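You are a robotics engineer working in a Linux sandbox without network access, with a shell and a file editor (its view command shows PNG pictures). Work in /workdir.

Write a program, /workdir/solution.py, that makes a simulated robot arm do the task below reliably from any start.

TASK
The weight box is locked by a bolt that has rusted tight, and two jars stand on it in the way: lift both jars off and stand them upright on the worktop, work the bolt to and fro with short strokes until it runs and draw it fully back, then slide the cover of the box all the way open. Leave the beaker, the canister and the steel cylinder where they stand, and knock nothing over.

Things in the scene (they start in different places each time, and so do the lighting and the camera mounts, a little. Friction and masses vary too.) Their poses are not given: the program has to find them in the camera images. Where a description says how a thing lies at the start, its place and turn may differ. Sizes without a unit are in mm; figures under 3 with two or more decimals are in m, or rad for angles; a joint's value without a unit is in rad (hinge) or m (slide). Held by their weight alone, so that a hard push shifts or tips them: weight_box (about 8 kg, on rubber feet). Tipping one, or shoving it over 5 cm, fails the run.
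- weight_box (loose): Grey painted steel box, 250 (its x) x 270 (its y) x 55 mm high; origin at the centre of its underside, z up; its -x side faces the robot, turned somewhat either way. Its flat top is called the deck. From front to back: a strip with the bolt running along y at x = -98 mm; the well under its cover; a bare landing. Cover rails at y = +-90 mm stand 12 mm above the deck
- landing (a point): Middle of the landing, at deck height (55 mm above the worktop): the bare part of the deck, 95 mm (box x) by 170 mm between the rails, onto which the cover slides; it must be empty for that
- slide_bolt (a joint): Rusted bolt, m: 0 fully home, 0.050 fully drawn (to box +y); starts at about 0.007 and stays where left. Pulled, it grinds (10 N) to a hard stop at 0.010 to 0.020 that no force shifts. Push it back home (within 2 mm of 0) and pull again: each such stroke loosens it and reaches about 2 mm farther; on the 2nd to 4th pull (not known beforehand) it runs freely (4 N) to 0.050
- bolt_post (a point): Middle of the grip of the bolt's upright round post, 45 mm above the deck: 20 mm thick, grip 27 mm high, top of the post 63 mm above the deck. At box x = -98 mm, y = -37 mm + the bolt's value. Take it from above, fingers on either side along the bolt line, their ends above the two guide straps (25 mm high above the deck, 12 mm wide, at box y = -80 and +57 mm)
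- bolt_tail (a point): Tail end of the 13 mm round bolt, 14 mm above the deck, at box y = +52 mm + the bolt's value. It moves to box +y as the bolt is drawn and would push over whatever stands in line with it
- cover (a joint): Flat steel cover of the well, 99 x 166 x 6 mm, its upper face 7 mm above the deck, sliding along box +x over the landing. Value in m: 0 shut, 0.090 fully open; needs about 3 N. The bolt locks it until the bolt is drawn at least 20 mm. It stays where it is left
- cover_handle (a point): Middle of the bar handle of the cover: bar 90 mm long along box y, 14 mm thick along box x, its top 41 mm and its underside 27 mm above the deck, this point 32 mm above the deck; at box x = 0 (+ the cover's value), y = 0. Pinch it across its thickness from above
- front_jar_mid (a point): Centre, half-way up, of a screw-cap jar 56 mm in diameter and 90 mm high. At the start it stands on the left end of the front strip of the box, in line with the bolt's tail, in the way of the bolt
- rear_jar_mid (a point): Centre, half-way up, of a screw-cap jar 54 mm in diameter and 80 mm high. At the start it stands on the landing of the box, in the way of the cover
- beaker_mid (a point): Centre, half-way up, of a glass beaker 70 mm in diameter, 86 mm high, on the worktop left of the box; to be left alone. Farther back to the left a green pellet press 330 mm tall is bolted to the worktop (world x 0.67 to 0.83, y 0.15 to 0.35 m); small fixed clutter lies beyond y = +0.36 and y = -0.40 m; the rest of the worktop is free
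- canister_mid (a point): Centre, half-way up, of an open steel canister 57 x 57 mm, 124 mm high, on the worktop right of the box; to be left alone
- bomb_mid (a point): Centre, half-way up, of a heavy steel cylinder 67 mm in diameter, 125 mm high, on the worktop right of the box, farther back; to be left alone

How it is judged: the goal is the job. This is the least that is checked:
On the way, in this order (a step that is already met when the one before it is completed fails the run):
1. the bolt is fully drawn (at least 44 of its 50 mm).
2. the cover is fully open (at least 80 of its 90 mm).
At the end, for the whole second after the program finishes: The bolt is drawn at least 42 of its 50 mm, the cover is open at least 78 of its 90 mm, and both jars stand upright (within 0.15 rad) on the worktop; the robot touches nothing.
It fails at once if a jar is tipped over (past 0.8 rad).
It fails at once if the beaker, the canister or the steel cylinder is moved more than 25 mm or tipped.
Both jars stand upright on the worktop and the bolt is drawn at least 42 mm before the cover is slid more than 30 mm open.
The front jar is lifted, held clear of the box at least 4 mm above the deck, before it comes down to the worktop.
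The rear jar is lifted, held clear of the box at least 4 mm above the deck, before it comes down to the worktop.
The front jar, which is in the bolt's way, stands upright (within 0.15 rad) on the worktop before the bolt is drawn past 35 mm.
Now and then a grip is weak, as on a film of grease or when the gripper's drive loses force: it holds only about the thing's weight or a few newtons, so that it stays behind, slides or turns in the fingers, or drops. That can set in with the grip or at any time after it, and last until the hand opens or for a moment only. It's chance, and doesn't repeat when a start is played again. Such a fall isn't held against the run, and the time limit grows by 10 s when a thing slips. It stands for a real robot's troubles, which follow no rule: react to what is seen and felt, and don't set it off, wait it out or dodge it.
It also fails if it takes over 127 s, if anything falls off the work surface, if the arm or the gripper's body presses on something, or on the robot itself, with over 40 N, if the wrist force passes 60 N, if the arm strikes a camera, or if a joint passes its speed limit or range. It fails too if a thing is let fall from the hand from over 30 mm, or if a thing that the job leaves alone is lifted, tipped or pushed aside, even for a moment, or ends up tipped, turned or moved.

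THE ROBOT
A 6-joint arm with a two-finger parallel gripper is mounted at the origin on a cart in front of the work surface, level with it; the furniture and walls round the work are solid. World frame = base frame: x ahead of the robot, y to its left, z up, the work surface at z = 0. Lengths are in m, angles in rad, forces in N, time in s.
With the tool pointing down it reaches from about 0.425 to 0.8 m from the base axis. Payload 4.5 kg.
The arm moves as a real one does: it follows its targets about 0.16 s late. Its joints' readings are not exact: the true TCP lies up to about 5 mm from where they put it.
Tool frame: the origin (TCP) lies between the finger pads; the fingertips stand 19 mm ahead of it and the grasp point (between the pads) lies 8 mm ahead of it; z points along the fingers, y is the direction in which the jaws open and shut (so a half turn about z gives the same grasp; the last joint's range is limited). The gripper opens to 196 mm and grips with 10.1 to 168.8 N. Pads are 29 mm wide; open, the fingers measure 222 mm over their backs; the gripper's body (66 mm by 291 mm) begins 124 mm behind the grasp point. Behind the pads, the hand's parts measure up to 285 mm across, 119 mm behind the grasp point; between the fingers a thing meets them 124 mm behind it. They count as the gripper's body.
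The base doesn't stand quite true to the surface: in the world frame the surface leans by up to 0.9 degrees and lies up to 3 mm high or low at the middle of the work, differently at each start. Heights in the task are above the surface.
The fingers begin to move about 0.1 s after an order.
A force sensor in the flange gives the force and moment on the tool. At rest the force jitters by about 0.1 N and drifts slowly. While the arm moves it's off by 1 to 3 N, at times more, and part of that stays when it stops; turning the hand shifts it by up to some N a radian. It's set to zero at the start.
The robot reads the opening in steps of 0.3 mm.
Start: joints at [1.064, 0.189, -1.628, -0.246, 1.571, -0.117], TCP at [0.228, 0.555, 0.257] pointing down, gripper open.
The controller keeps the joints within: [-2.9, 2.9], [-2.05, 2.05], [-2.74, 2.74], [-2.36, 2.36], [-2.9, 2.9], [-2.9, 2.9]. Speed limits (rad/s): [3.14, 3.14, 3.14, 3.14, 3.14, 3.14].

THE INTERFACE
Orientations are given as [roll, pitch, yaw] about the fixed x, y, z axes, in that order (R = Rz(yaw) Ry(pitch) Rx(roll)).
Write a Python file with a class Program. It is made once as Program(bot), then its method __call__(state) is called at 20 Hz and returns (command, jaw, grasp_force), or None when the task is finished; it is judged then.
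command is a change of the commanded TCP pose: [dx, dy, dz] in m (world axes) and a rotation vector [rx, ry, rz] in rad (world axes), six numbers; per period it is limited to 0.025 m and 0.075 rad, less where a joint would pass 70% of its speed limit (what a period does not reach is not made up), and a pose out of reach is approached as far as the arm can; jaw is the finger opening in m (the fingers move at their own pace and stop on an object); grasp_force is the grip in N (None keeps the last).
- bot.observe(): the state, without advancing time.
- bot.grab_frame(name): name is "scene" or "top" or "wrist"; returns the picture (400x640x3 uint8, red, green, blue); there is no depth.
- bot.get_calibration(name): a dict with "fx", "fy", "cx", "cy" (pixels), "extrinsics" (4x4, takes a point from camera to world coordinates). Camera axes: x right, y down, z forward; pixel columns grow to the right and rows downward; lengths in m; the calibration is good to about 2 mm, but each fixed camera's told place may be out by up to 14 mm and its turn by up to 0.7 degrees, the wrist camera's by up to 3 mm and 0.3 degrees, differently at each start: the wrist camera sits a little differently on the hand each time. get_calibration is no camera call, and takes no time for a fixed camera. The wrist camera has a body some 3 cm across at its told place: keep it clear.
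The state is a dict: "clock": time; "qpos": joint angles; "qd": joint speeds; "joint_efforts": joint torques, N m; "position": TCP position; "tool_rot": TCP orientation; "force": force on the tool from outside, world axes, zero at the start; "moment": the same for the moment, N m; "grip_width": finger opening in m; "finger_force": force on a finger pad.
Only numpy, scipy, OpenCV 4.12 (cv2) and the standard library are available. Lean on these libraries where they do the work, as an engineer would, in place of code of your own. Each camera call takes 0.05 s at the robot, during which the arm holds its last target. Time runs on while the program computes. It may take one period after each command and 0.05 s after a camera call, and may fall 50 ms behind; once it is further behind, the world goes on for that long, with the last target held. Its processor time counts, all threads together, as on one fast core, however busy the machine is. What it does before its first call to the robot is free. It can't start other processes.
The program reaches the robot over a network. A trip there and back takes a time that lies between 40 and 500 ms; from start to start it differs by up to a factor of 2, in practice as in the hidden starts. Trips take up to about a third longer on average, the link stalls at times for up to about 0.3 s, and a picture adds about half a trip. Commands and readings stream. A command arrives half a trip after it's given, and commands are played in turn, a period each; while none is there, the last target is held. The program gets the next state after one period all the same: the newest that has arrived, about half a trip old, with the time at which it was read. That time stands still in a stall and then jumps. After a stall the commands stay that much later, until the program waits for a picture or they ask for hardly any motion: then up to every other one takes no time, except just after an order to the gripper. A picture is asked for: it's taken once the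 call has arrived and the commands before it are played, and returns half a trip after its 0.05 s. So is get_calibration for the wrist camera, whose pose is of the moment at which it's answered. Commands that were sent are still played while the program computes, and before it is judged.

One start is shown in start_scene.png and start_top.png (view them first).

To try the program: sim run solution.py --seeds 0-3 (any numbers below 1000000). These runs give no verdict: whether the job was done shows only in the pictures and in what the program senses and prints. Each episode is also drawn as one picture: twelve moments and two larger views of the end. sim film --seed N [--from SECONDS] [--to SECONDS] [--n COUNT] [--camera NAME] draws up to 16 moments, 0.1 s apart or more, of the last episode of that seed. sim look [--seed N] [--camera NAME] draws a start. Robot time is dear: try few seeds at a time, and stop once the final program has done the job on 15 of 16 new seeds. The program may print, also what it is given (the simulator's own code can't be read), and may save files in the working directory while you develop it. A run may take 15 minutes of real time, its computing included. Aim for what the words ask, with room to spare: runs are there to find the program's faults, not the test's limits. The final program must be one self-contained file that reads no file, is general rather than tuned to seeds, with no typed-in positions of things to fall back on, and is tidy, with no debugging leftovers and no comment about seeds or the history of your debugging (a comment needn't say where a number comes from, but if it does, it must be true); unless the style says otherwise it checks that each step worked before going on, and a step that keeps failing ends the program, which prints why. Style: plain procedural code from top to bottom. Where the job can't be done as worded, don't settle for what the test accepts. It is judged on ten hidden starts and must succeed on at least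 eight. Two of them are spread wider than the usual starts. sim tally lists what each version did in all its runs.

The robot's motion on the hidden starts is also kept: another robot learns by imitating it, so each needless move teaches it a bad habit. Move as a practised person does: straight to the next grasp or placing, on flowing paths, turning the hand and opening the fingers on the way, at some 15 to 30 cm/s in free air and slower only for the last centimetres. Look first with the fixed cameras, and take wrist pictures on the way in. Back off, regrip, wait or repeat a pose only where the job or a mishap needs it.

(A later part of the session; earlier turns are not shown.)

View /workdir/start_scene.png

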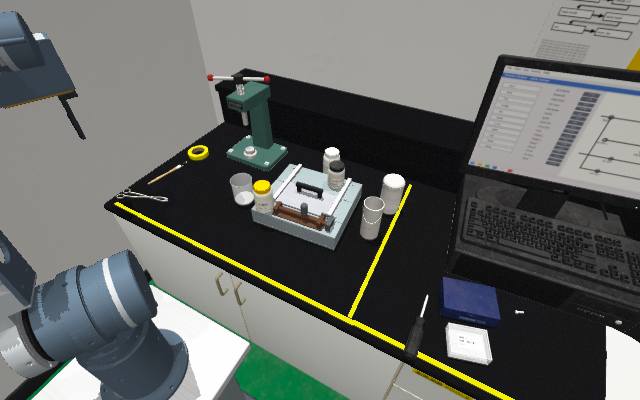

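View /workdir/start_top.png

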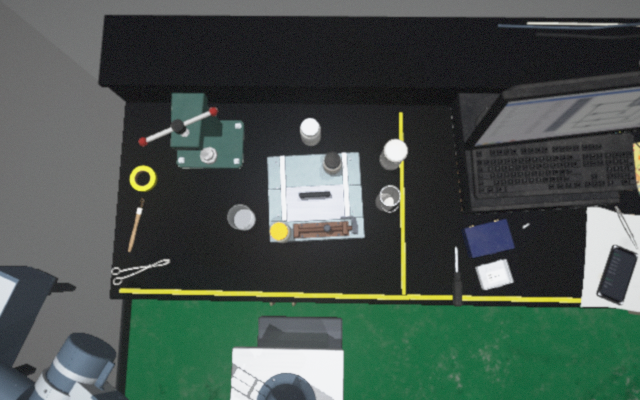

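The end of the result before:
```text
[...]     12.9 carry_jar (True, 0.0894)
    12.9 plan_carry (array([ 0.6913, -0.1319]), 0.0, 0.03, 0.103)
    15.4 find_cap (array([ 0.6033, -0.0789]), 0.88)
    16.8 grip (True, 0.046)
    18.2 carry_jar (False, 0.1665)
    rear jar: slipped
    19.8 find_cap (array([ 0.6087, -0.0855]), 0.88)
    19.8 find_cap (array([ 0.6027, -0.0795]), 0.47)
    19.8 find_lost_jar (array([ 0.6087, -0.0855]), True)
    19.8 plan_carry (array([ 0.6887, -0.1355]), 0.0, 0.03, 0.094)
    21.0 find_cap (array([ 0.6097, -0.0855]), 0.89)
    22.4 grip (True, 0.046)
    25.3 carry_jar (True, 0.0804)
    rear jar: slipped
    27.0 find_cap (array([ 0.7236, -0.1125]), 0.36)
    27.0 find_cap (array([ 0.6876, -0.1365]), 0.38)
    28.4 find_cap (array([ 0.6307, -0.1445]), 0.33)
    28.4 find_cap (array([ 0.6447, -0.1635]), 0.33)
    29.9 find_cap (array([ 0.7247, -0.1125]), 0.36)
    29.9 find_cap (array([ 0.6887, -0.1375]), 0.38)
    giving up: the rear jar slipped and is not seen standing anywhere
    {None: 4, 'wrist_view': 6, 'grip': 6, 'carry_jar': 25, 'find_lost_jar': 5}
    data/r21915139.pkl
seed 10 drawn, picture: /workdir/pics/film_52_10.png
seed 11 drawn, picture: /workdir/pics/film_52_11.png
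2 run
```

```bash
cd /workdir; python3 - <<'E'
import pickle,cv2,numpy as np
ims=[]
for f in ['r21913489','r21915139']:
    p=pickle.load(open(f'data/{f}.pkl','rb'))[1];ims.append(np.hstack([p[-3]['image'][:,160:480,::-1],p[-1]['image'][:,160:480,::-1]]))
cv2.imwrite('a.png',cv2.resize(np.vstack(ims),None,fx=2.6,fy=2.6,interpolation=cv2.INTER_CUBIC))
E
```

View /workdir/a.png

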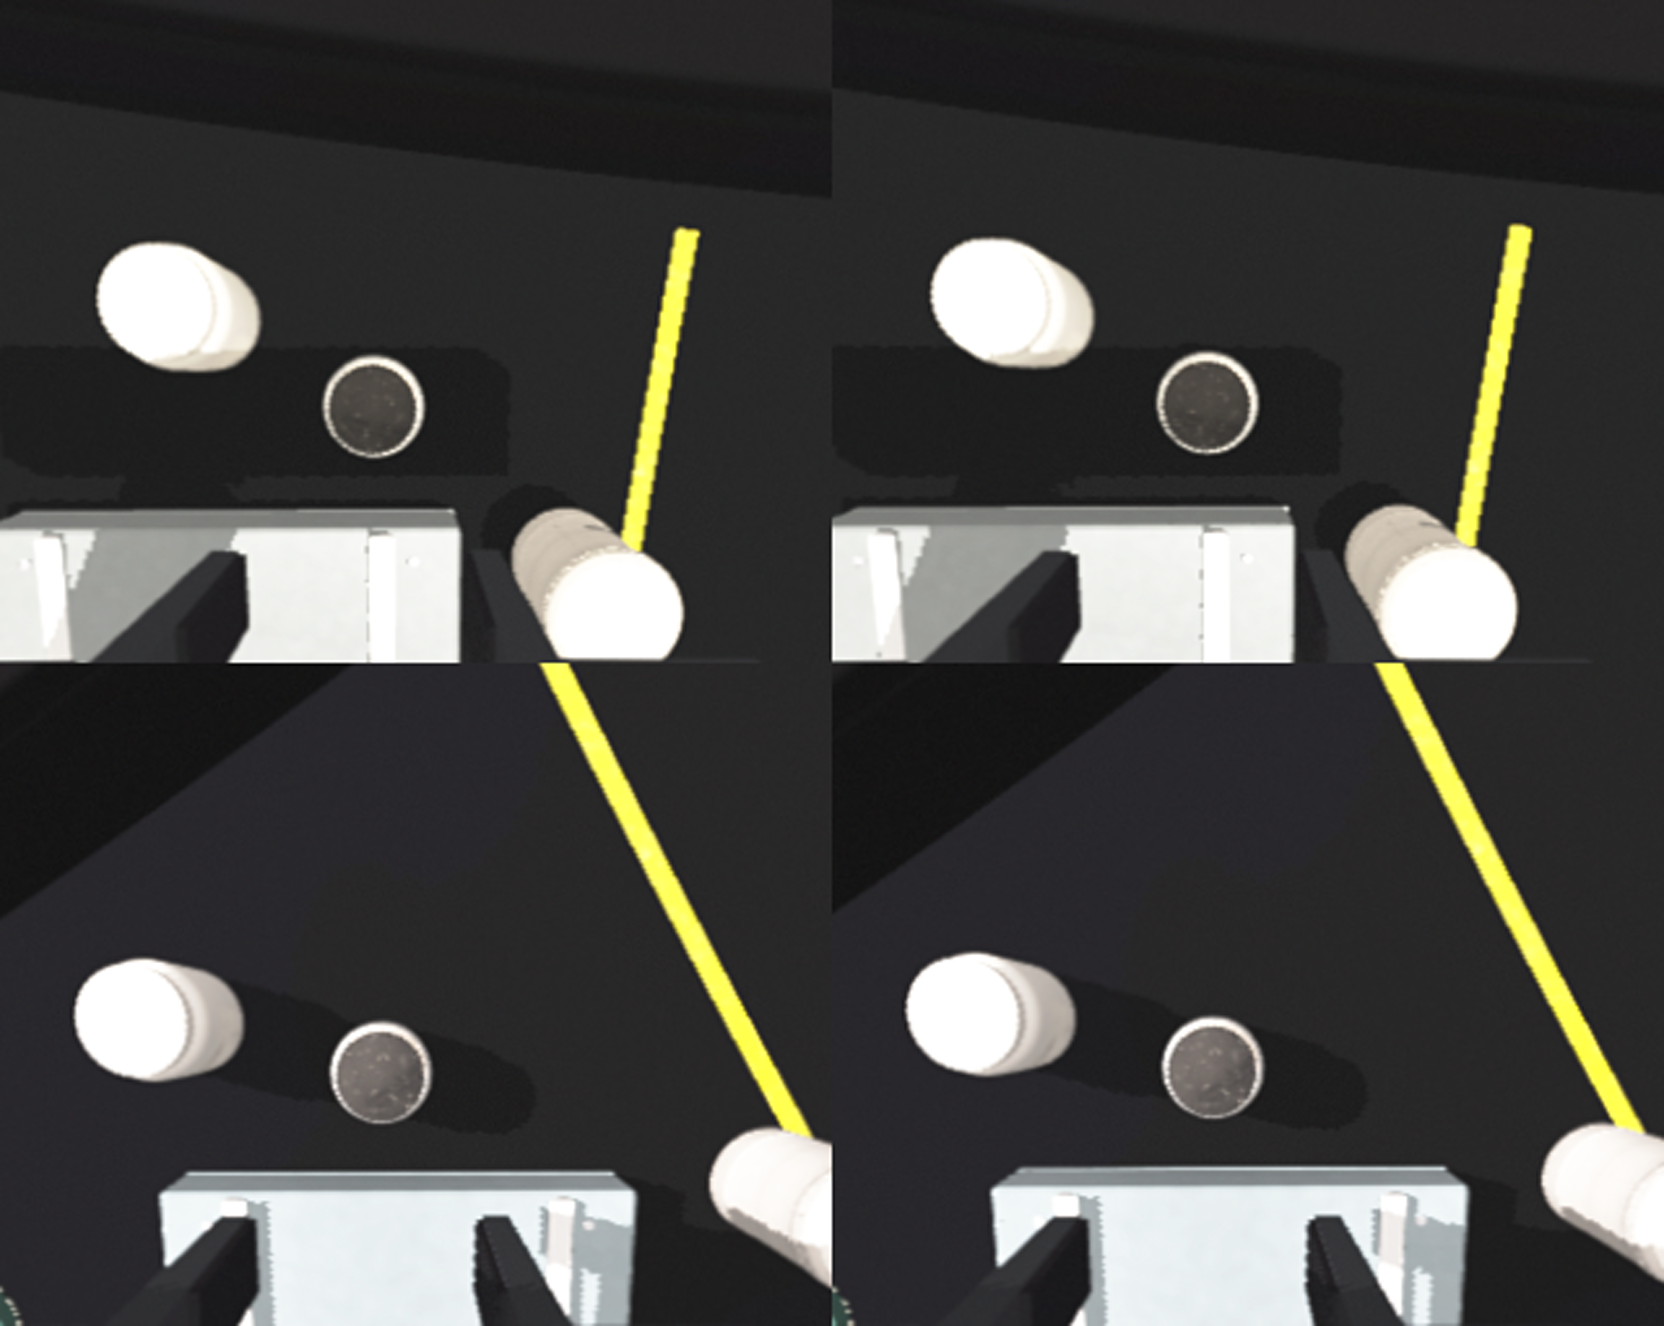

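```bash
cd /workdir && wc -l solution.py && sed -n 1,420p solution.py
```

```bash
cd /workdir && sed -n 421,1000p solution.py
```

```bash
cd /workdir && cat dbg_tail.py; cat inj.py; sim tally
```

```text
718 solution.py
"""Lift two jars off the weight box, work its rusted bolt free and slide its cover open.

The job is the generator do_job(), which yields one motion command per control period.
A hand pose is (x, y, z, yaw) of the TCP, pointing down. A box pose is (x, y, deck height, yaw).
"""
from types import SimpleNamespace

import cv2
import numpy as np
from scipy.ndimage import distance_transform_edt, map_coordinates, uniform_filter1d
from scipy.optimize import least_squares
from scipy.spatial.transform import Rotation

cv2.setNumThreads(1)

# The robot
DT = 0.05
FINGERTIP = 0.019           # ahead of the TCP
GRASP_POINT = 0.008         # ahead of the TCP
WRIST_ROWS = 255            # the gripper's body hides the wrist picture below this row
WRIST_BARREL = -0.055       # radial distortion of the wrist lens
REACH = (0.43, 0.77)
# How the downward-pointing hand gives under load: directions (along the arm's heading, left of it, up) and m/N
GIVE_AXES = np.array([[0.79, 0.0, 0.61], [0.0, 1.0, 0.0], [-0.61, 0.0, 0.79]])
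GIVE = np.array([0.40e-3, 0.32e-3, 0.04e-3])
BODY_OUTLINE = np.array([(x, y) for x in (-0.033, 0.033) for y in np.linspace(-0.146, 0.146, 13)])
CAMERA_OUTLINE = np.array([(x, y) for x in (0.065, 0.095) for y in (-0.032, -0.002)])

# Speeds and forces
TRAVEL, CARRY, APPROACH, CREEP = 0.26, 0.17, 0.13, 0.008
TURN_RATE = 1.2
JAR_GRIP = 16.0
LIGHT_GRIP = 10.1           # the fingers give way at twice this, which spares the box at a hard stop
GRIND_FORCE = 9.0           # more than the bolt takes while it runs
STOP_FORCE = 15.5           # more than it takes while it grinds
JOLT_FORCE = 43.0           # knocks it through a catch
BEAR_DOWN = 18.0            # keeps the box from sliding meanwhile
TRIES = 4

# The box, in its own frame, heights above the deck
DECK = 0.055
BOX_HALF = np.array([0.125, 0.135])
BOLT_X, POST_HOME_Y, POST_HEIGHT, POST_TOP, POST_THICK = -0.098, -0.037, 0.045, 0.063, 0.020
BOLT_TRAVEL, BOLT_DRAWN, BOLT_CATCH = 0.050, 0.045, 0.0055
TAIL_HOME_Y, TAIL_HEIGHT = 0.052, 0.014
HANDLE_HEIGHT, HANDLE_TOP, HANDLE_THICK = 0.032, 0.041, 0.014
COVER_TRAVEL = 0.090
POST_OPENING, HANDLE_OPENING = 0.044, 0.040

# The jars; 'zone' is the part of the deck to search (box x, box y, radius)
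FRONT_JAR = SimpleNamespace(name="front jar", height=0.090, cap=0.025, yellow=True, zone=(-0.098, 0.100, 0.04))
REAR_JAR = SimpleNamespace(name="rear jar", height=0.080, cap=0.023, yellow=False, zone=(0.078, 0.0, 0.075))
JAR_RADIUS = 0.028
CAP_DEPTH = 0.007           # from the top of a jar to the middle of its cap
JAR_OPENING = 0.076
JAR_BITE = 0.017            # how far the fingertips reach down a jar
JAR_LIFT = 0.030            # clears the rails, and leaves a jar that stays behind below the fingertips

# The fixed surroundings, as (centre, half size)
PRESS = (np.array([0.75, 0.25]), np.array([0.08, 0.10]))
FREE_WORKTOP = (np.array([0.585, -0.02]), np.array([0.295, 0.38]))
TALLEST = 0.145             # nothing loose reaches higher
MAP_STEP = 0.004


class Failed(Exception):
    """A step that keeps failing."""


# ---------------------------------------------------------------- geometry

def axes(yaw):
    """Rows: the x and the y axis of a frame turned by yaw."""
    return np.array([[np.cos(yaw), np.sin(yaw)], [-np.sin(yaw), np.cos(yaw)]])


def from_box(box, local):
    return box[:2] + np.asarray(local) @ axes(box[3])


def to_box(box, xy):
    return (xy - box[:2]) @ axes(box[3]).T


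def grid(low, high, step):
    ticks = [np.arange(a, b + step / 2, step) for a, b in zip(low, high)]
    return np.stack(np.meshgrid(*ticks, indexing="ij"), -1)


def rectangle_gap(xy, centre, half):
    """Distance to a rectangle, negative inside it."""
    out = np.abs(xy - centre) - half
    return np.linalg.norm(np.maximum(out, 0), axis=-1) + np.minimum(out.max(-1), 0)


def tool_matrix(state):
    matrix = np.eye(4)
    matrix[:3, :3] = Rotation.from_euler("xyz", state["tool_rot"]).as_matrix()
    matrix[:3, 3] = state["position"]
    return matrix


# ---------------------------------------------------------------- vision
# A view is a camera's calibration together with its "image".

def project(view, xy, z):
    camera = view["extrinsics"]
    point = (np.concatenate([xy, np.full_like(xy[..., :1], z)], -1) - camera[:3, 3]) @ camera[:3, :3]
    return point[..., :2] / point[..., 2:] * [view["fx"], view["fy"]] + [view["cx"], view["cy"]]


def back_project(view, pixels, z):
    camera = view["extrinsics"]
    ray = (pixels - [view["cx"], view["cy"]]) / [view["fx"], view["fy"]]
    ray = np.concatenate([ray, np.ones_like(ray[..., :1])], -1) @ camera[:3, :3].T
    return camera[:2, 3] + ray[..., :2] * (z - camera[2, 3]) / ray[..., 2:]


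def colours(view, xy, z):
    """The colours seen at a 2-D array of points on the level z."""
    pixels = project(view, xy, z).astype(np.float32)
    return cv2.remap(view["image"], pixels, None, cv2.INTER_LINEAR,
                     borderMode=cv2.BORDER_REPLICATE).astype(np.float32)


def search_box(view):
    """Rough box pose: a bright rectangle on the dark worktop with a rusty strip along its front."""
    xy = grid((0.2, -0.52), (0.95, 0.42), MAP_STEP)
    rgb = colours(view, xy, DECK)
    bright = np.clip((rgb.min(-1) - 70) / 40, 0, 1)
    rusty = np.clip((rgb[..., 0] - rgb[..., 1] - 10) / 20, 0, 1) * (rgb[..., 0] < 210)
    patch = grid((-0.2, -0.2), (0.2, 0.2), MAP_STEP)
    best, box = 0.6, None
    for yaw in np.radians(np.arange(-60, 61, 3)):
        local = patch @ axes(yaw).T
        gap = rectangle_gap(local, 0, BOX_HALF)
        strip = rectangle_gap(local, (BOLT_X, -0.012), (0.02, 0.075)) < 0
        inside, outside = (gap < 0) & (gap > -0.03) & ~strip, (gap > 0) & (gap < 0.02)
        score = cv2.matchTemplate(bright, np.float32(inside / inside.sum() - outside / outside.sum()), cv2.TM_CCORR)
        score += 0.3 * cv2.matchTemplate(rusty, np.float32(strip / strip.sum()), cv2.TM_CCORR)
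        _, peak, _, (col, row) = cv2.minMaxLoc(score)
        if peak > best:
            best, box = peak, np.r_[xy[row + len(patch) // 2, col + len(patch) // 2], DECK, yaw]
    return box


def fit_box(view, box, fit_height):
    """Refine a box pose on the deck's outline; None if too little of the outline agrees."""
    normals = np.repeat([[1, 0], [-1, 0], [0, 1], [0, -1]], 30, 0)
    rim = (normals + np.tile(np.linspace(-0.92, 0.92, 30), 4)[:, None] * normals[:, ::-1]) * BOX_HALF
    each = np.arange(len(rim))
    height = box[2]
    for reach, loss in ((0.036, "soft_l1"), (0.012, "cauchy"), (0.005, "cauchy")):
        xy = from_box(box, rim[:, None] + np.arange(-reach, reach, 0.0005)[:, None] * normals[:, None])
        grey = uniform_filter1d(colours(view, xy, box[2]).mean(-1), 5)
        fall = -np.gradient(grey, axis=1) * (np.roll(grey, -6, 1) < 100)
        edge = fall.argmax(1)
        pixels = project(view, xy[each, edge], box[2])
        wall_hidden = ((to_box(box, view["extrinsics"][:2, 3]) - rim) * normals).sum(1) < 0.04 * view["extrinsics"][2, 3]
        in_picture = ((pixels > 3) & (pixels < np.array(view["image"].shape[1::-1]) - 4)).all(1)
        use = (fall[each, edge] > 4) & in_picture & wall_hidden

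        def misfit(pose):
            off = ((to_box(pose, back_project(view, pixels, pose[2])) - rim) * normals).sum(1)
            return np.r_[off[use], (pose[2] - height) * (0.1 if fit_height else 10)]

        fit = least_squares(misfit, box, loss=loss, f_scale=0.001, x_scale=[1, 1, 3, 8])
        box = fit.x
    agreeing = np.abs(normals[use][np.abs(fit.fun[:-1]) < 0.002]).sum(0)
    return box if agreeing.min() >= 14 else None


def find_cap(view, jar, floor, near, reach):
    """Centre of the cap of a jar standing on the level floor, and how much of its rim shows (0 to 1)."""
    half = round(jar.cap * 1000) + 4
    xy = grid(near - reach - half / 1000, near + reach + half / 1000, 0.001)
    rgb = cv2.GaussianBlur(colours(view, xy, floor + jar.height - CAP_DEPTH), (0, 0), 1) + 20
    shade = 2 * np.log(rgb[..., 2] / rgb[..., :2].mean(-1)) if jar.yellow else np.log(rgb.mean(-1))
    slope = np.stack(np.gradient(shade), -1)
    slope /= np.hypot(np.linalg.norm(slope, axis=-1, keepdims=True), 0.06)
    spokes = grid((-half, -half), (half, half), 1.0)
    radius = np.linalg.norm(spokes, axis=-1, keepdims=True)
    ring = np.exp(-0.5 * (radius - jar.cap * 1000) ** 2)
    score = cv2.matchTemplate(np.float32(slope), np.float32(ring / ring.sum() * spokes / np.maximum(radius, 1)),
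                              cv2.TM_CCORR)
    _, peak, _, (col, row) = cv2.minMaxLoc(score)
    return xy[row + half, col + half], peak


def find_band(profile, places, thickness):
    """Where a profile dips over the given thickness, and by how much it is lower than both flanks."""
    step = places[1] - places[0]
    flank = round((thickness / 2 + 0.004) / step)
    sides = uniform_filter1d(profile, round(0.008 / step) | 1)
    middle = uniform_filter1d(profile, round(thickness / step) | 1)[flank:-flank]
    left, right = sides[:-2 * flank] - middle, sides[2 * flank:] - middle
    best = np.argmax(np.minimum(left, right) + (left + right) / 2)
    return places[best + flank], min(left[best], right[best])


def find_post(view, box):
    """The bolt's value, from its grey post against the rust; None if the post is not seen."""
    local = grid((BOLT_X - 0.005, POST_HOME_Y - 0.025), (BOLT_X + 0.005, POST_HOME_Y + 0.075), 0.0005)
    rgb = colours(view, from_box(box, local), box[2] + POST_HEIGHT + 0.005) + 10
    rust = np.clip(np.log(rgb[..., 0] / rgb[..., 2]), 0, 0.4).mean(0)
    y, contrast = find_band(rust, local[0, :, 1], POST_THICK)
    return y - POST_HOME_Y if contrast > 0.12 else None


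def find_tail(view, box):
    """The bolt's value, from where its rusty tail ends over the grey deck."""
    local = grid((BOLT_X - 0.003, TAIL_HOME_Y), (BOLT_X + 0.003, TAIL_HOME_Y + 0.07), 0.0005)
    rgb = colours(view, from_box(box, local), box[2] + TAIL_HEIGHT + 0.003) + 10
    rust = np.log(rgb[..., 0] / rgb[..., 2]).mean(0)
    return local[0, np.cumsum(rust - (rust[:10].mean() + rust[-10:].mean()) / 2).argmax(), 1] - TAIL_HOME_Y


def find_handle(view, box):
    """The box x of the shut cover's dark handle; None if it is not seen."""
    local = grid((-0.028, -0.010), (0.028, 0.035), 0.0005)
    grey = colours(view, from_box(box, local), box[2] + HANDLE_HEIGHT + 0.003).mean(-1) + 10
    x, contrast = find_band(np.log(grey).mean(1), local[:, 0, 0], HANDLE_THICK)
    return x if contrast > 0.25 else None


def map_bystanders(view, box):
    """A function that gives, for points in the box frame, the distance to the things round the box."""
    local = grid((-0.5, -0.6), (0.5, 0.6), MAP_STEP)
    xy = from_box(box, local)
    rgb = cv2.GaussianBlur(colours(view, xy, 0.0), (0, 0), 0.8)
    yellow = rgb[..., 2] < 0.75 * rgb[..., 0]       # the tape on the worktop and the front jar's cap
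    stands_out = (cv2.morphologyEx(rgb.min(-1), cv2.MORPH_TOPHAT, np.ones((35, 35))) > 35) & ~yellow
    on_deck = to_box(box, back_project(view, project(view, xy, 0.0), box[2]))
    taken = stands_out & (rectangle_gap(on_deck, 0, BOX_HALF) > 0.014) & (rectangle_gap(local, 0, BOX_HALF) > 0.008)
    taken = cv2.morphologyEx(np.uint8(taken), cv2.MORPH_OPEN, np.ones((2, 2)))
    distance = distance_transform_edt(taken == 0) * MAP_STEP
    return lambda points: map_coordinates(distance, np.moveaxis((points - local[0, 0]) / MAP_STEP, -1, 0),
                                          order=1, mode="nearest")


# ---------------------------------------------------------------- where to stand a jar

def press_gap(outline, paths, yaw):
    """The least distance to the pellet press of a part of the hand, for each path of the TCP."""
    return rectangle_gap(paths[..., None, :] + outline @ axes(yaw), *PRESS).min((0, -1))


def plan_carry(box, bystanders, start, other_jar):
    """The nearest roomy spot for the jar at start: (spot, hand yaw, lift above the deck)."""
    spots = grid(start - 0.40, start + 0.40, 0.01).reshape(-1, 2)
    radius = np.linalg.norm(spots, axis=1)
    local = to_box(box, spots)
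    room = np.minimum(bystanders(local), np.linalg.norm(spots - other_jar, axis=1) - JAR_RADIUS)
    keep = ((radius > REACH[0]) & (radius < REACH[1]) & (room > 0.068)
            & (rectangle_gap(local, 0, BOX_HALF) > 0.062)
            & (rectangle_gap(spots, *FREE_WORKTOP) < -0.065) & (rectangle_gap(spots, *PRESS) > 0.07))
    spots, room = spots[keep], room[keep]
    if not len(spots):
        raise Failed("there is no free spot on the worktop")

    paths = start + np.linspace(0.1, 1, 19)[:, None, None] * (spots - start)
    local = to_box(box, paths)
    obstacles = [(np.minimum(bystanders(local), np.linalg.norm(paths - other_jar, axis=-1) - JAR_RADIUS),
                  0.016, TALLEST - DECK),
                 (rectangle_gap(local, (BOLT_X, -0.03), (0.02, 0.07)), 0.008, POST_TOP),
                 (rectangle_gap(local, 0, (0.007, 0.045)), 0.008, HANDLE_TOP)]
    lift = np.full(len(spots), JAR_LIFT)
    cost = np.linalg.norm(spots - start, axis=1) + 1.5 * np.maximum(0.085 - room, 0)
    for distance, margin, height in obstacles:
        spare = distance.min(0) - JAR_RADIUS - margin
        lift = np.where(spare > 0, lift, np.maximum(lift, height + 0.015))
        cost += 2 * np.clip(0.012 - spare, 0, 0.012)
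    cost += 3.5 * lift

    # The camera rides above the press while the jar is in the air; the gripper's body never does.
    shortlist = np.argsort(cost)[:400]
    paths = np.concatenate([np.broadcast_to(start, (1, len(shortlist), 2)), paths[2::4, shortlist]])
    turns = np.radians([0, 20, -20, 40, -40, 60, -60, 80, -80])
    total = np.array([np.where(np.minimum(press_gap(BODY_OUTLINE, paths, box[3] + turn),
                                          press_gap(CAMERA_OUTLINE, paths[[0, -1]], box[3] + turn)) > 0.02,
                               cost[shortlist] + 0.06 * abs(turn), np.inf) for turn in turns])
    turn, choice = np.unravel_index(total.argmin(), total.shape)
    if np.isinf(total[turn, choice]):
        raise Failed("the hand cannot carry the jar clear of the press")
    best = shortlist[choice]
    return spots[best], box[3] + turns[turn], lift[best]


# ---------------------------------------------------------------- motion
# r holds the robot: its newest state, and the commanded pose, jaw opening and grip force.

def step(r, change):
    r.pose = r.pose + change
    yield [*change[:3], 0.0, 0.0, change[3]]


def hold(r, seconds):
    for _ in range(round(seconds / DT)):
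        yield from step(r, np.zeros(4))


def move(r, *legs, until=None, jaw=None):
    """Flow through (pose, speed) legs with rounded corners, setting the jaw once the first leg is behind.

    Stops early, and returns True, as soon as until() holds."""
    pieces, pose = [], r.pose
    for goal, speed in legs:
        change = np.asarray(goal) - pose
        periods = int(max(np.linalg.norm(change[:3]) / speed, abs(change[3]) / TURN_RATE) / DT) + 1
        pieces.append(np.tile(change / periods, (periods, 1)))
        pose = pose + change
    window = np.hanning(10)[1:-1]
    changes = np.apply_along_axis(np.convolve, 0, np.vstack(pieces), window / window.sum())
    for index, change in enumerate(changes):
        if until and until():
            return True
        if jaw is not None and index == min(len(pieces[0]) + 4, len(changes) - 1):
            r.jaw = jaw
        yield from step(r, change)
    return False


def rise_and_go(r, clear, goal, jaw):
    """Straight up to the height clear, and on to the goal."""
    up = np.r_[r.pose[:2], max(clear, r.pose[2]), r.pose[3]]
    yield from move(r, (up, TRAVEL * 0.8), (goal, TRAVEL), jaw=jaw)


def wrist_view(r):
    """Take a wrist picture once the arm is at rest, noting the force at rest and how long the link takes."""
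    yield from hold(r, 0.2)
    asked = r.state["clock"]
    image = r.bot.grab_frame("wrist")
    r.state = r.bot.observe()
    r.round_trip = min(r.state["clock"] - asked, 0.75)
    r.force_zero = np.array(r.state["force"])
    lens = r.wrist_lens
    matrix = np.array([[lens["fx"], 0, lens["cx"]], [0, lens["fy"], lens["cy"]], [0, 0, 1]])
    image = cv2.undistort(image[:WRIST_ROWS], matrix, np.array([WRIST_BARREL, 0, 0, 0]))
    return dict(lens, extrinsics=tool_matrix(r.state) @ r.wrist_mount, image=image)


def catch_up(r):
    """Hold until the state shows what the commands given so far have done."""
    until = r.state["clock"] + r.round_trip + 0.1
    while r.state["clock"] < until:
        yield from hold(r, DT)


def felt_force(r):
    return r.state["force"] - r.force_zero


def grip(r, thickness, force):
    """Close the fingers; True once they press firmly on something of about this thickness."""
    r.jaw, r.grip_force = 0.0, force
    for _ in range(round(1.8 / DT)):
        yield from hold(r, DT)
        if r.state["finger_force"] > 0.7 * force and abs(r.state["grip_width"] - thickness) < 0.007:
            return True
    return False


# ---------------------------------------------------------------- the jars

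def jar_look_pose(box, xy, yaw):
    """Above a jar and a little short of it, so that the wrist camera sees its whole cap."""
    return np.r_[xy - 0.02 * axes(yaw)[0], box[2] + 0.15, yaw]


def carry_jar(r, spot, lift):
    """Lift the gripped jar, carry it to the spot, lower it until it stands and let it go.

    True if it stayed in the fingers and met the worktop at the height at which an upright jar does."""
    _, _, z, yaw = r.pose
    width = r.state["grip_width"]
    standing = z - DECK

    def lost():
        return r.state["grip_width"] < width - 0.008

    def landed():
        return r.state["position"][2] < standing + 0.02 and felt_force(r)[2] > 3.0

    yield from move(r, (r.pose + [0, 0, lift, 0], APPROACH), ((*spot, z + lift, yaw), CARRY),
                    ((*spot, standing + 0.004, yaw), APPROACH), ((*spot, standing - 0.016, yaw), CREEP),
                    until=lambda: lost() or landed())
    r.jaw, r.let_go_at = JAR_OPENING, r.state["position"]
    if lost() or not landed():
        yield from hold(r, 0.3)
        return False
    yield from move(r, ((*spot, r.let_go_at[2], yaw), APPROACH))
    return abs(r.let_go_at[2] - standing) < 0.008


def find_lost_jar(r, jar, box, places):
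    """Look down on these places in turn and return (where the jar stands, whether on the box)."""
    yaw = r.pose[3]
    for near in places:
        yield from rise_and_go(r, box[2] + 0.13, np.r_[near - 0.05 * axes(yaw)[0], box[2] + 0.17, yaw], JAR_OPENING)
        view = yield from wrist_view(r)
        sightings = []
        for on_box, floor in ((True, box[2]), (False, box[2] - DECK)):
            xy, score = find_cap(view, jar, floor, near, 0.08)
            if score > 0.55 and on_box == (rectangle_gap(to_box(box, xy), 0, BOX_HALF) < 0.01):
                sightings.append((score, xy, on_box))
        if sightings:
            return max(sightings, key=lambda sighting: sighting[0])[1:]
    raise Failed(f"the {jar.name} slipped and is not seen standing anywhere")


def move_jar(r, jar, box, bystanders, xy, other_jar, view=None):
    """Stand the jar at xy on the worktop and return where. A view taken above it saves a look."""
    for _ in range(TRIES):
        spot, yaw, lift = plan_carry(box, bystanders, xy, other_jar)
        if view is None:
            short_of_jar = np.r_[xy - 0.02 * axes(yaw)[0], box[2] + 0.15, yaw]      # from here the whole cap shows
            yield from rise_and_go(r, box[2] + jar.height + 0.04, short_of_jar, JAR_OPENING)
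            view = yield from wrist_view(r)
        seen, score = find_cap(view, jar, box[2], xy, 0.02)
```

```text
        view = None
        if score < 0.4:
            continue
        xy = seen
        grasp = np.r_[xy, box[2] + jar.height - JAR_BITE + FINGERTIP, yaw]
        yield from move(r, (grasp + [0, 0, JAR_BITE + 0.015, 0], TRAVEL * 0.7), (grasp, APPROACH))
        if not (yield from grip(r, 2 * jar.cap, JAR_GRIP)):
            print(f"{jar.name}: no firm grip")
            r.jaw = JAR_OPENING
            yield from hold(r, 0.3)
            continue
        if (yield from carry_jar(r, spot, lift)):
            return spot
        print(f"{jar.name}: slipped")
        xy, on_box = yield from find_lost_jar(r, jar, box, (r.let_go_at[:2], xy, spot))
        if not on_box:
            return xy
    raise Failed(f"the {jar.name} could not be moved off the box")


# ---------------------------------------------------------------- the bolt and the cover
# A slider is a grip that runs on a line. It has a name, a home (the hand's pose at value 0),
# an axis (a change of pose per metre), a thickness and the jaw opening with which it is approached.

def arm_give(r):
    """The hand's compliance matrix in world axes, m/N."""
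    directions = GIVE_AXES @ Rotation.from_euler("z", r.state["qpos"][0]).as_matrix().T
    return directions.T @ np.diag(GIVE) @ directions


def yielded(r, slider):
    """How far each finger has been forced back from the slider's grip."""
    return max(r.state["grip_width"] - slider.thickness, 0) / 2


def slider_value(r, slider, sign):
    """The slider's value while it is pushed in the direction sign."""
    return (r.state["position"] - slider.home[:3]) @ slider.axis[:3] - sign * yielded(r, slider)


def let_go(r, slider, value):
    """Open the fingers while the hand, relieved, centres on the slider."""
    r.jaw = max(slider.opening, r.state["grip_width"])
    yield from move(r, (slider.home + value * slider.axis, APPROACH))


def grip_slider(r, slider, value):
    for _ in range(TRIES):
        if (yield from grip(r, slider.thickness, LIGHT_GRIP)):
            r.sag = r.state["position"] - r.pose[:3]
            return
        print(f"{slider.name}: no firm grip")
        yield from let_go(r, slider, value)
        yield from catch_up(r)
    raise Failed(f"the {slider.name} cannot be gripped")


def take_slider(r, slider, value):
    grasp = slider.home + value * slider.axis
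    yield from move(r, (grasp + [0, 0, 0.035, 0], TRAVEL * 0.7), (grasp, APPROACH))
    yield from grip_slider(r, slider, value)


def stroke(r, slider, sign, top_speed, stretches):
    """Drive the slider in the direction sign, creeping through the (from, to) stretches where a stop is expected.

    Where the springy arm, held up by the stop, would lift the box and let it slide, the target dips on the way in.
    Returns (the value at the stop, how far the slider ground on its way there), or None if the grip turns weak."""
    stretches = sign * np.array(stretches)
    way = sign * slider.axis[:3]
    bend = arm_give(r) @ way
    dip = np.r_[bend / (bend @ way) - way, 0] * (np.linalg.solve(arm_give(r), way)[2] > 0)
    speed, force, grinding_from, firm_at = 0.0, 0.0, None, r.state["clock"]
    while True:
        reached = sign * slider_value(r, slider, sign)
        ordered = sign * (r.pose - slider.home) @ slider.axis
        earlier, force = force, -felt_force(r) @ way
        if force < GRIND_FORCE:
            grinding_from = None
        elif grinding_from is None:
            grinding_from = reached
        if r.state["finger_force"] > LIGHT_GRIP / 2:
            firm_at = r.state["clock"]
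        elif r.state["clock"] > firm_at + 0.3:
            return None
        overrun = reached > stretches[0, 1]
        if min(earlier, force) > (GRIND_FORCE if overrun else STOP_FORCE):
            return sign * reached, reached - grinding_from
        if overrun and len(stretches) > 1:
            stretches = stretches[1:]
        if ordered > stretches[-1, 1] + 0.020:
            raise Failed(f"the {slider.name} meets no stop")
        braking = np.sqrt(CREEP ** 2 + 2 * 0.25 * max(stretches[0, 0] - ordered - speed * DT, 0))
        speed = min(speed + 0.4 * DT, braking, top_speed)
        on_path = slider.home + sign * ordered * slider.axis + dip * np.clip(ordered - stretches[0, 0] + 0.010, 0, 0.028)
        yield from step(r, sign * speed * DT * slider.axis + np.clip(on_path - r.pose, -0.002, 0.002))


def push_to_stop(r, slider, sign, top_speed, stretches):
    """A stroke, with the slider gripped anew whenever it slips."""
    for _ in range(TRIES):
        stop = yield from stroke(r, slider, sign, top_speed, stretches)
        if stop:
            return stop
        print(f"{slider.name}: weak grip")
        yield from catch_up(r)
        value = slider_value(r, slider, sign)
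        yield from let_go(r, slider, value)
        yield from catch_up(r)
        yield from grip_slider(r, slider, value)
    raise Failed(f"the {slider.name} keeps slipping")


def jolt(r, slider, sign):
    """Knock a slider that has stopped, without shoving the box.

    The hand bears down and leans on it until the light grip gives way a little; tightening the grip for a
    moment, twice, then strikes it. The arm is a spring: its load is set by how far its target lies beyond it."""
    give = arm_give(r)
    way = sign * slider.axis[:3]
    spring = np.linalg.solve(give, way)
    blow = np.clip(15.0 / (spring @ way), 0.003, 0.004)        # the fingers' travel, good for some 15 N more
    added_down = max(-spring[2] * blow, 0)                      # leave room for this in the wrist's load
    load = 2 * LIGHT_GRIP * way - [0, 0, max(BEAR_DOWN - 2 * added_down, 0)]
    target = r.state["position"] - r.sag + (blow - yielded(r, slider)) * way + give @ load
    yield from move(r, (np.r_[target, r.pose[3]], 0.08))
    for _ in range(2):
        yield from hold(r, 0.15)
        r.grip_force = (JOLT_FORCE - 0.3 * min(added_down, 12)) / 2
        yield from hold(r, 0.1)
        r.grip_force = LIGHT_GRIP
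    yield from catch_up(r)


def pull_bolt(r, bolt, jam):
    """Pull the bolt as far as it will go, a stop being expected in the stretch jam, and return its value."""
    for _ in range(3):
        stop, _ = yield from push_to_stop(r, bolt, +1, 0.06, [jam, (BOLT_TRAVEL + 0.001, BOLT_TRAVEL + 0.010)])
        if stop >= BOLT_DRAWN:
            return stop
        yield from jolt(r, bolt, +1)
        value = slider_value(r, bolt, +1)
        if value < stop + 0.004 or -felt_force(r) @ bolt.axis[:3] > STOP_FORCE:
            break
        jam = (stop + 0.002, stop + 0.008)
    return value


def push_bolt_home(r, bolt):
    """Push the bolt back, and count its values anew from what is felt there, in case the box has crept.

    It grinds over the last millimetres before home; a dead stop without grinding is a catch short of home."""
    stretch = [(-0.004, -0.012)]
    value, ground = yield from push_to_stop(r, bolt, -1, 0.06, stretch)
    for _ in range(2):
        if ground > 0.002 or value < -0.001:
            break
        caught = value
        yield from jolt(r, bolt, -1)
        value, ground = yield from push_to_stop(r, bolt, -1, 0.06, stretch)
        if caught - value < 0.0035:
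            value -= BOLT_CATCH
            break
        if caught < 2 * BOLT_CATCH:
            break
    shift = min(value, 0.008)
    bolt.home = bolt.home + shift * bolt.axis
    return shift


def draw_bolt(r, box):
    """Work the bolt to and fro until it runs, and leave it fully drawn. Returns the box pose as seen."""
    for attempt in range(TRIES):
        above = np.r_[from_box(box, (BOLT_X, POST_HOME_Y + 0.007)), box[2] + 0.13 + 0.02 * attempt, box[3]]
        yield from rise_and_go(r, box[2] + 0.10, above, POST_OPENING)
        view = yield from wrist_view(r)
        seen = fit_box(view, box, True)
        value = None if seen is None else find_post(view, seen)
        if value is not None:
            break
    else:
        raise Failed("the bolt's post is not seen")
    box = seen
    home = np.r_[from_box(box, (BOLT_X, POST_HOME_Y)), box[2] + POST_HEIGHT + GRASP_POINT + 0.002, box[3]]
    bolt = SimpleNamespace(name="bolt", home=home, axis=np.r_[axes(box[3])[1], 0, 0],
                           thickness=POST_THICK, opening=POST_OPENING)
    yield from take_slider(r, bolt, value)

    jam, creep = (0.013, 0.026), 0.0
    for _ in range(10):
        value = yield from pull_bolt(r, bolt, jam)
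        if value >= BOLT_DRAWN:
            yield from let_go(r, bolt, value)
            return box
        shift = yield from push_bolt_home(r, bolt)
        jam, creep = (value - shift - 0.001, value - shift + 0.005), creep + shift
        if abs(creep) > 0.025:
            raise Failed("the box slides along with the bolt")
    raise Failed("the bolt does not come free")


def look_at_cover(r, box):
    """Go above the cover's handle. Returns the box pose, the handle's box x and the bolt's value, as seen."""
    for attempt in range(TRIES):
        above = np.r_[box[:2], box[2] + 0.105 + 0.02 * attempt, box[3] + np.pi / 2]
        yield from rise_and_go(r, box[2] + POST_TOP + FINGERTIP + 0.018, above, HANDLE_OPENING)
        view = yield from wrist_view(r)
        seen = fit_box(view, box, False)
        x = None if seen is None else find_handle(view, seen)
        if x is not None:
            return seen, x, find_tail(view, seen)
    raise Failed("the cover's handle is not seen")


def open_cover(r, box, x):
    home = np.r_[from_box(box, (x, 0)), box[2] + HANDLE_HEIGHT + GRASP_POINT, box[3] + np.pi / 2]
    cover = SimpleNamespace(name="cover", home=home, axis=np.r_[axes(box[3])[0], 0, 0],
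                            thickness=HANDLE_THICK, opening=HANDLE_OPENING)
    yield from take_slider(r, cover, 0.001)
    for _ in range(TRIES):
        value, _ = yield from push_to_stop(r, cover, +1, 0.12, [(COVER_TRAVEL + 0.001, COVER_TRAVEL + 0.006)])
        if value > COVER_TRAVEL - 0.005:
            yield from let_go(r, cover, value)
            return
        yield from move(r, (cover.home + max(value - 0.005, 0) * cover.axis, APPROACH))
        yield from catch_up(r)
    raise Failed(f"the cover sticks at {value * 1000:.0f} mm")


# ---------------------------------------------------------------- the job

def survey(r):
    """From the overhead camera: the box pose, the jars' places in the box frame and the things round it."""
    for _ in range(TRIES):
        view = dict(r.bot.get_calibration("top"), image=r.bot.grab_frame("top"))
        box = search_box(view)
        box = None if box is None else fit_box(view, box, False)
        if box is None:
            continue
        caps = [find_cap(view, jar, DECK, from_box(box, jar.zone[:2]), jar.zone[2]) for jar in (FRONT_JAR, REAR_JAR)]
        if min(score for _, score in caps) > 0.4:
            return box, [to_box(box, xy) for xy, _ in caps], map_bystanders(view, box)
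    raise Failed("the box and its jars are not seen from above")


def do_job(r):
    r.wrist_lens = r.bot.get_calibration("wrist")
    r.wrist_mount = np.linalg.inv(tool_matrix(r.state)) @ r.wrist_lens["extrinsics"]
    box, (front, rear), bystanders = survey(r)

    # Swing in above the front jar, where the wrist camera sees the whole deck.
    r.jaw = JAR_OPENING
    above = np.r_[from_box(box, front - (0.0, 0.01)), DECK + 0.155, box[3]]
    via = (r.pose + above) / 2
    via[:2] *= max(1, REACH[0] / np.linalg.norm(via[:2]))
    yield from move(r, (via, TRAVEL), (above, TRAVEL))
    for _ in range(TRIES):
        view = yield from wrist_view(r)
        seen = fit_box(view, box, True)
        if seen is not None:
            break
        yield from move(r, (r.pose + [0, 0, 0.03, 0], APPROACH))
    else:
        raise Failed("the wrist camera does not find the box")
    box = seen

    front, rear = from_box(box, front), from_box(box, rear)
    front = yield from move_jar(r, FRONT_JAR, box, bystanders, front, rear, view)
    yield from move_jar(r, REAR_JAR, box, bystanders, rear, front)
    for _ in range(2):
        box = yield from draw_bolt(r, box)
        box, handle_x, bolt_value = yield from look_at_cover(r, box)
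        if bolt_value >= BOLT_DRAWN:
            break
    else:
        raise Failed(f"the bolt is seen drawn only {bolt_value * 1000:.0f} mm")
    yield from open_cover(r, box, handle_x)
    yield from move(r, (r.pose + [0, 0, 0.07, 0], APPROACH))
    yield from hold(r, 0.2)
    print("done: both jars are on the worktop, the bolt is drawn and the cover is open")


class Program:
    def __init__(self, bot):
        state = bot.observe()
        self.robot = SimpleNamespace(bot=bot, state=state, pose=np.r_[state["position"], state["tool_rot"][2]],
                                     jaw=state["grip_width"], grip_force=JAR_GRIP)
        self.job = do_job(self.robot)

    def __call__(self, state):
        self.robot.state = state
        try:
            return next(self.job), self.robot.jaw, self.robot.grip_force
        except StopIteration:
            return None
        except Failed as reason:
            print("giving up:", reason)
            return None
```

```text

import pickle, os, time, inspect
np.set_printoptions(precision=4,suppress=True,legacy='1.25')
LOG=[];PICS=[];EV=[];G={}
def _wrap(name,show):
    f=globals()[name]
    if inspect.isgeneratorfunction(f):
        def g(*a,**k):
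            G['tag']=name
            o=yield from f(*a,**k)
            if name=='wrist_view': PICS.append(o)
            if name=='draw_bolt': G['box']=o
            if show: print('%.1f'%G['r'].state['clock'],name,show(a,o))
            return o
    else:
        def g(*a,**k):
            o=f(*a,**k)
            if name=='search_box': PICS.append(a[0])
            EV.append((name,o if name!='map_bystanders' else None))
            if show: print('%.1f'%G['r'].state['clock'],name,show(a,o))
            return o
    globals()[name]=g
for n,s in dict(search_box=None,fit_box=lambda a,o:o,find_cap=lambda a,o:(o[0],round(o[1],2)),find_band=lambda a,o:np.array(o),plan_carry=lambda a,o:(o[0],round(o[1]-a[0][3],2),o[2],round(np.linalg.norm(o[0]-a[2]),3)),
    wrist_view=None,grip=lambda a,o:(o,round(a[0].state['grip_width'],4)),carry_jar=lambda a,o:(o,round(a[0].let_go_at[2],4)),push_to_stop=lambda a,o:(a[2],np.array(o)),jolt=lambda a,o:(a[2],(felt_force(a[0])@Rotation.from_euler('z',a[0].pose[3]).as_matrix()).round(0)),draw_bolt=None,find_lost_jar=lambda a,o:o,find_tail=lambda a,o:round(o,4),let_go=None).items(): _wrap(n,s)
_job=do_job
def do_job(r):
    G['r']=r
    yield from _job(r)
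    if TOUCH:
        b=G['box'];q=from_box(b,(-.02,.115));G['tag']='touch'
        yield from rise_and_go(r,.16,np.r_[q,.16,b[3]],0.0)
        v=yield from wrist_view(r)
        yield from move(r,(np.r_[q,b[2]+.019+.012,b[3]],.1),(np.r_[q,b[2]+.019-.008,b[3]],.004),until=lambda:r.state['position'][2]<b[2]+.031 and np.linalg.norm(felt_force(r))>4)
        print('TOUCH deck',round(r.state['position'][2]-.019,4),'vision',round(b[2],4))
        yield from move(r,(r.pose+[0,0,.1,0],.15))
    r.bot.grab_frame('top')
_P=Program
class Program(_P):
    def __call__(s,st):
        o=_P.__call__(s,st);r=s.robot
        LOG.append(dict(st,cmd=r.pose.copy(),jaw=r.jaw,tag=G.get('tag'),f0=getattr(r,'force_zero',np.zeros(3))))
        if o is not None and 'INJECT' in globals(): o=INJECT(r,o)
        if o is None:
            m={}
            for l in LOG: m[l['tag']]=max(m.get(l['tag'],0),round(np.linalg.norm(l['force'])))
            print(m)
            n='data/r%d.pkl'%(time.time()*1000%1e8);pickle.dump((LOG,PICS,EV,G.get('box')),open(n,'wb'));print(n)
        return o

_cj=carry_jar;N={'c':0,'t':0,'s':0,'k':0}
def carry_jar(r,spot,lift):
    N['c']+=1;N['t']=0
    ok=yield from _cj(r,spot,lift)
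    return ok and N['c']!=4
def INJECT(r,o):
    N['t']+=1
    if G.get('tag')=='carry_jar' and N['c']==1 and N['t']<9: return o[0],0.056,o[2]
    if G.get('tag')=='carry_jar' and N['c']==3 and 9<N['t']<14: return o[0],0.056,o[2]
    if G.get('tag')=='push_to_stop':
        k='k' if abs(r.state['grip_width']-.014)<.002 or N['k'] else 's'
        if r.jaw>0.03: N[k]=999
        N[k]+=1
        if 8<N[k]<999: return o[0],0.032,o[2]
    return o
versions 1-4: 16 runs
version 5, dbg.py: 1 runs, on seeds 0; peak wrist force 32 N, highest fall 0 mm, largest shift of a thing to be left alone 0 mm
version 6, dbg.py: 3 runs, on seeds 0,2-3; peak wrist force 29 N, highest fall 0 mm, largest shift of a thing to be left alone 0 mm
version 7, dbg.py: 2 runs, on seeds 0,2; peak wrist force 46 N, highest fall 0 mm, largest shift of a thing to be left alone 0 mm
version 8, dbg.py: 2 runs, on seeds 1-2; peak wrist force 61 N, highest fall 0 mm, largest shift of a thing to be left alone 0 mm
version 9, dbg.py: 3 runs, on seeds 0-2; peak wrist force 68 N, highest fall 0 mm, largest shift of a thing to be left alone 0 mm
version 10, dbg.py: 4 runs, on seeds 1,3-5; peak wrist force 59 N, highest fall 0 mm, largest shift of a thing to be left alone 0 mm
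version 11, dbg.py: 3 runs, on seeds 0-1,3; peak wrist force 52 N, highest fall 0 mm, largest shift of a thing to be left alone 0 mm
version 12, dbg.py: 4 runs, on seeds 0-1,3,5; peak wrist force 52 N, highest fall 0 mm, largest shift of a thing to be left alone 0 mm
version 13, dbg.py: 4 runs, on seeds 1,6-8; peak wrist force 54 N, highest fall 0 mm, largest shift of a thing to be left alone 0 mm
version 14, dbg.py: 4 runs, on seeds 0-1,3,7; peak wrist force 50 N, highest fall 0 mm, largest shift of a thing to be left alone 0 mm
version 15, dbg.py: 4 runs, on seeds 0-1,7,9; peak wrist force 52 N, highest fall 0 mm, largest shift of a thing to be left alone 0 mm
version 16, dbg.py: 2 runs, on seeds 10-11; peak wrist force 22 N, highest fall 14 mm, largest shift of a thing to be left alone 0 mm
The program as it stands hasn't run.
```

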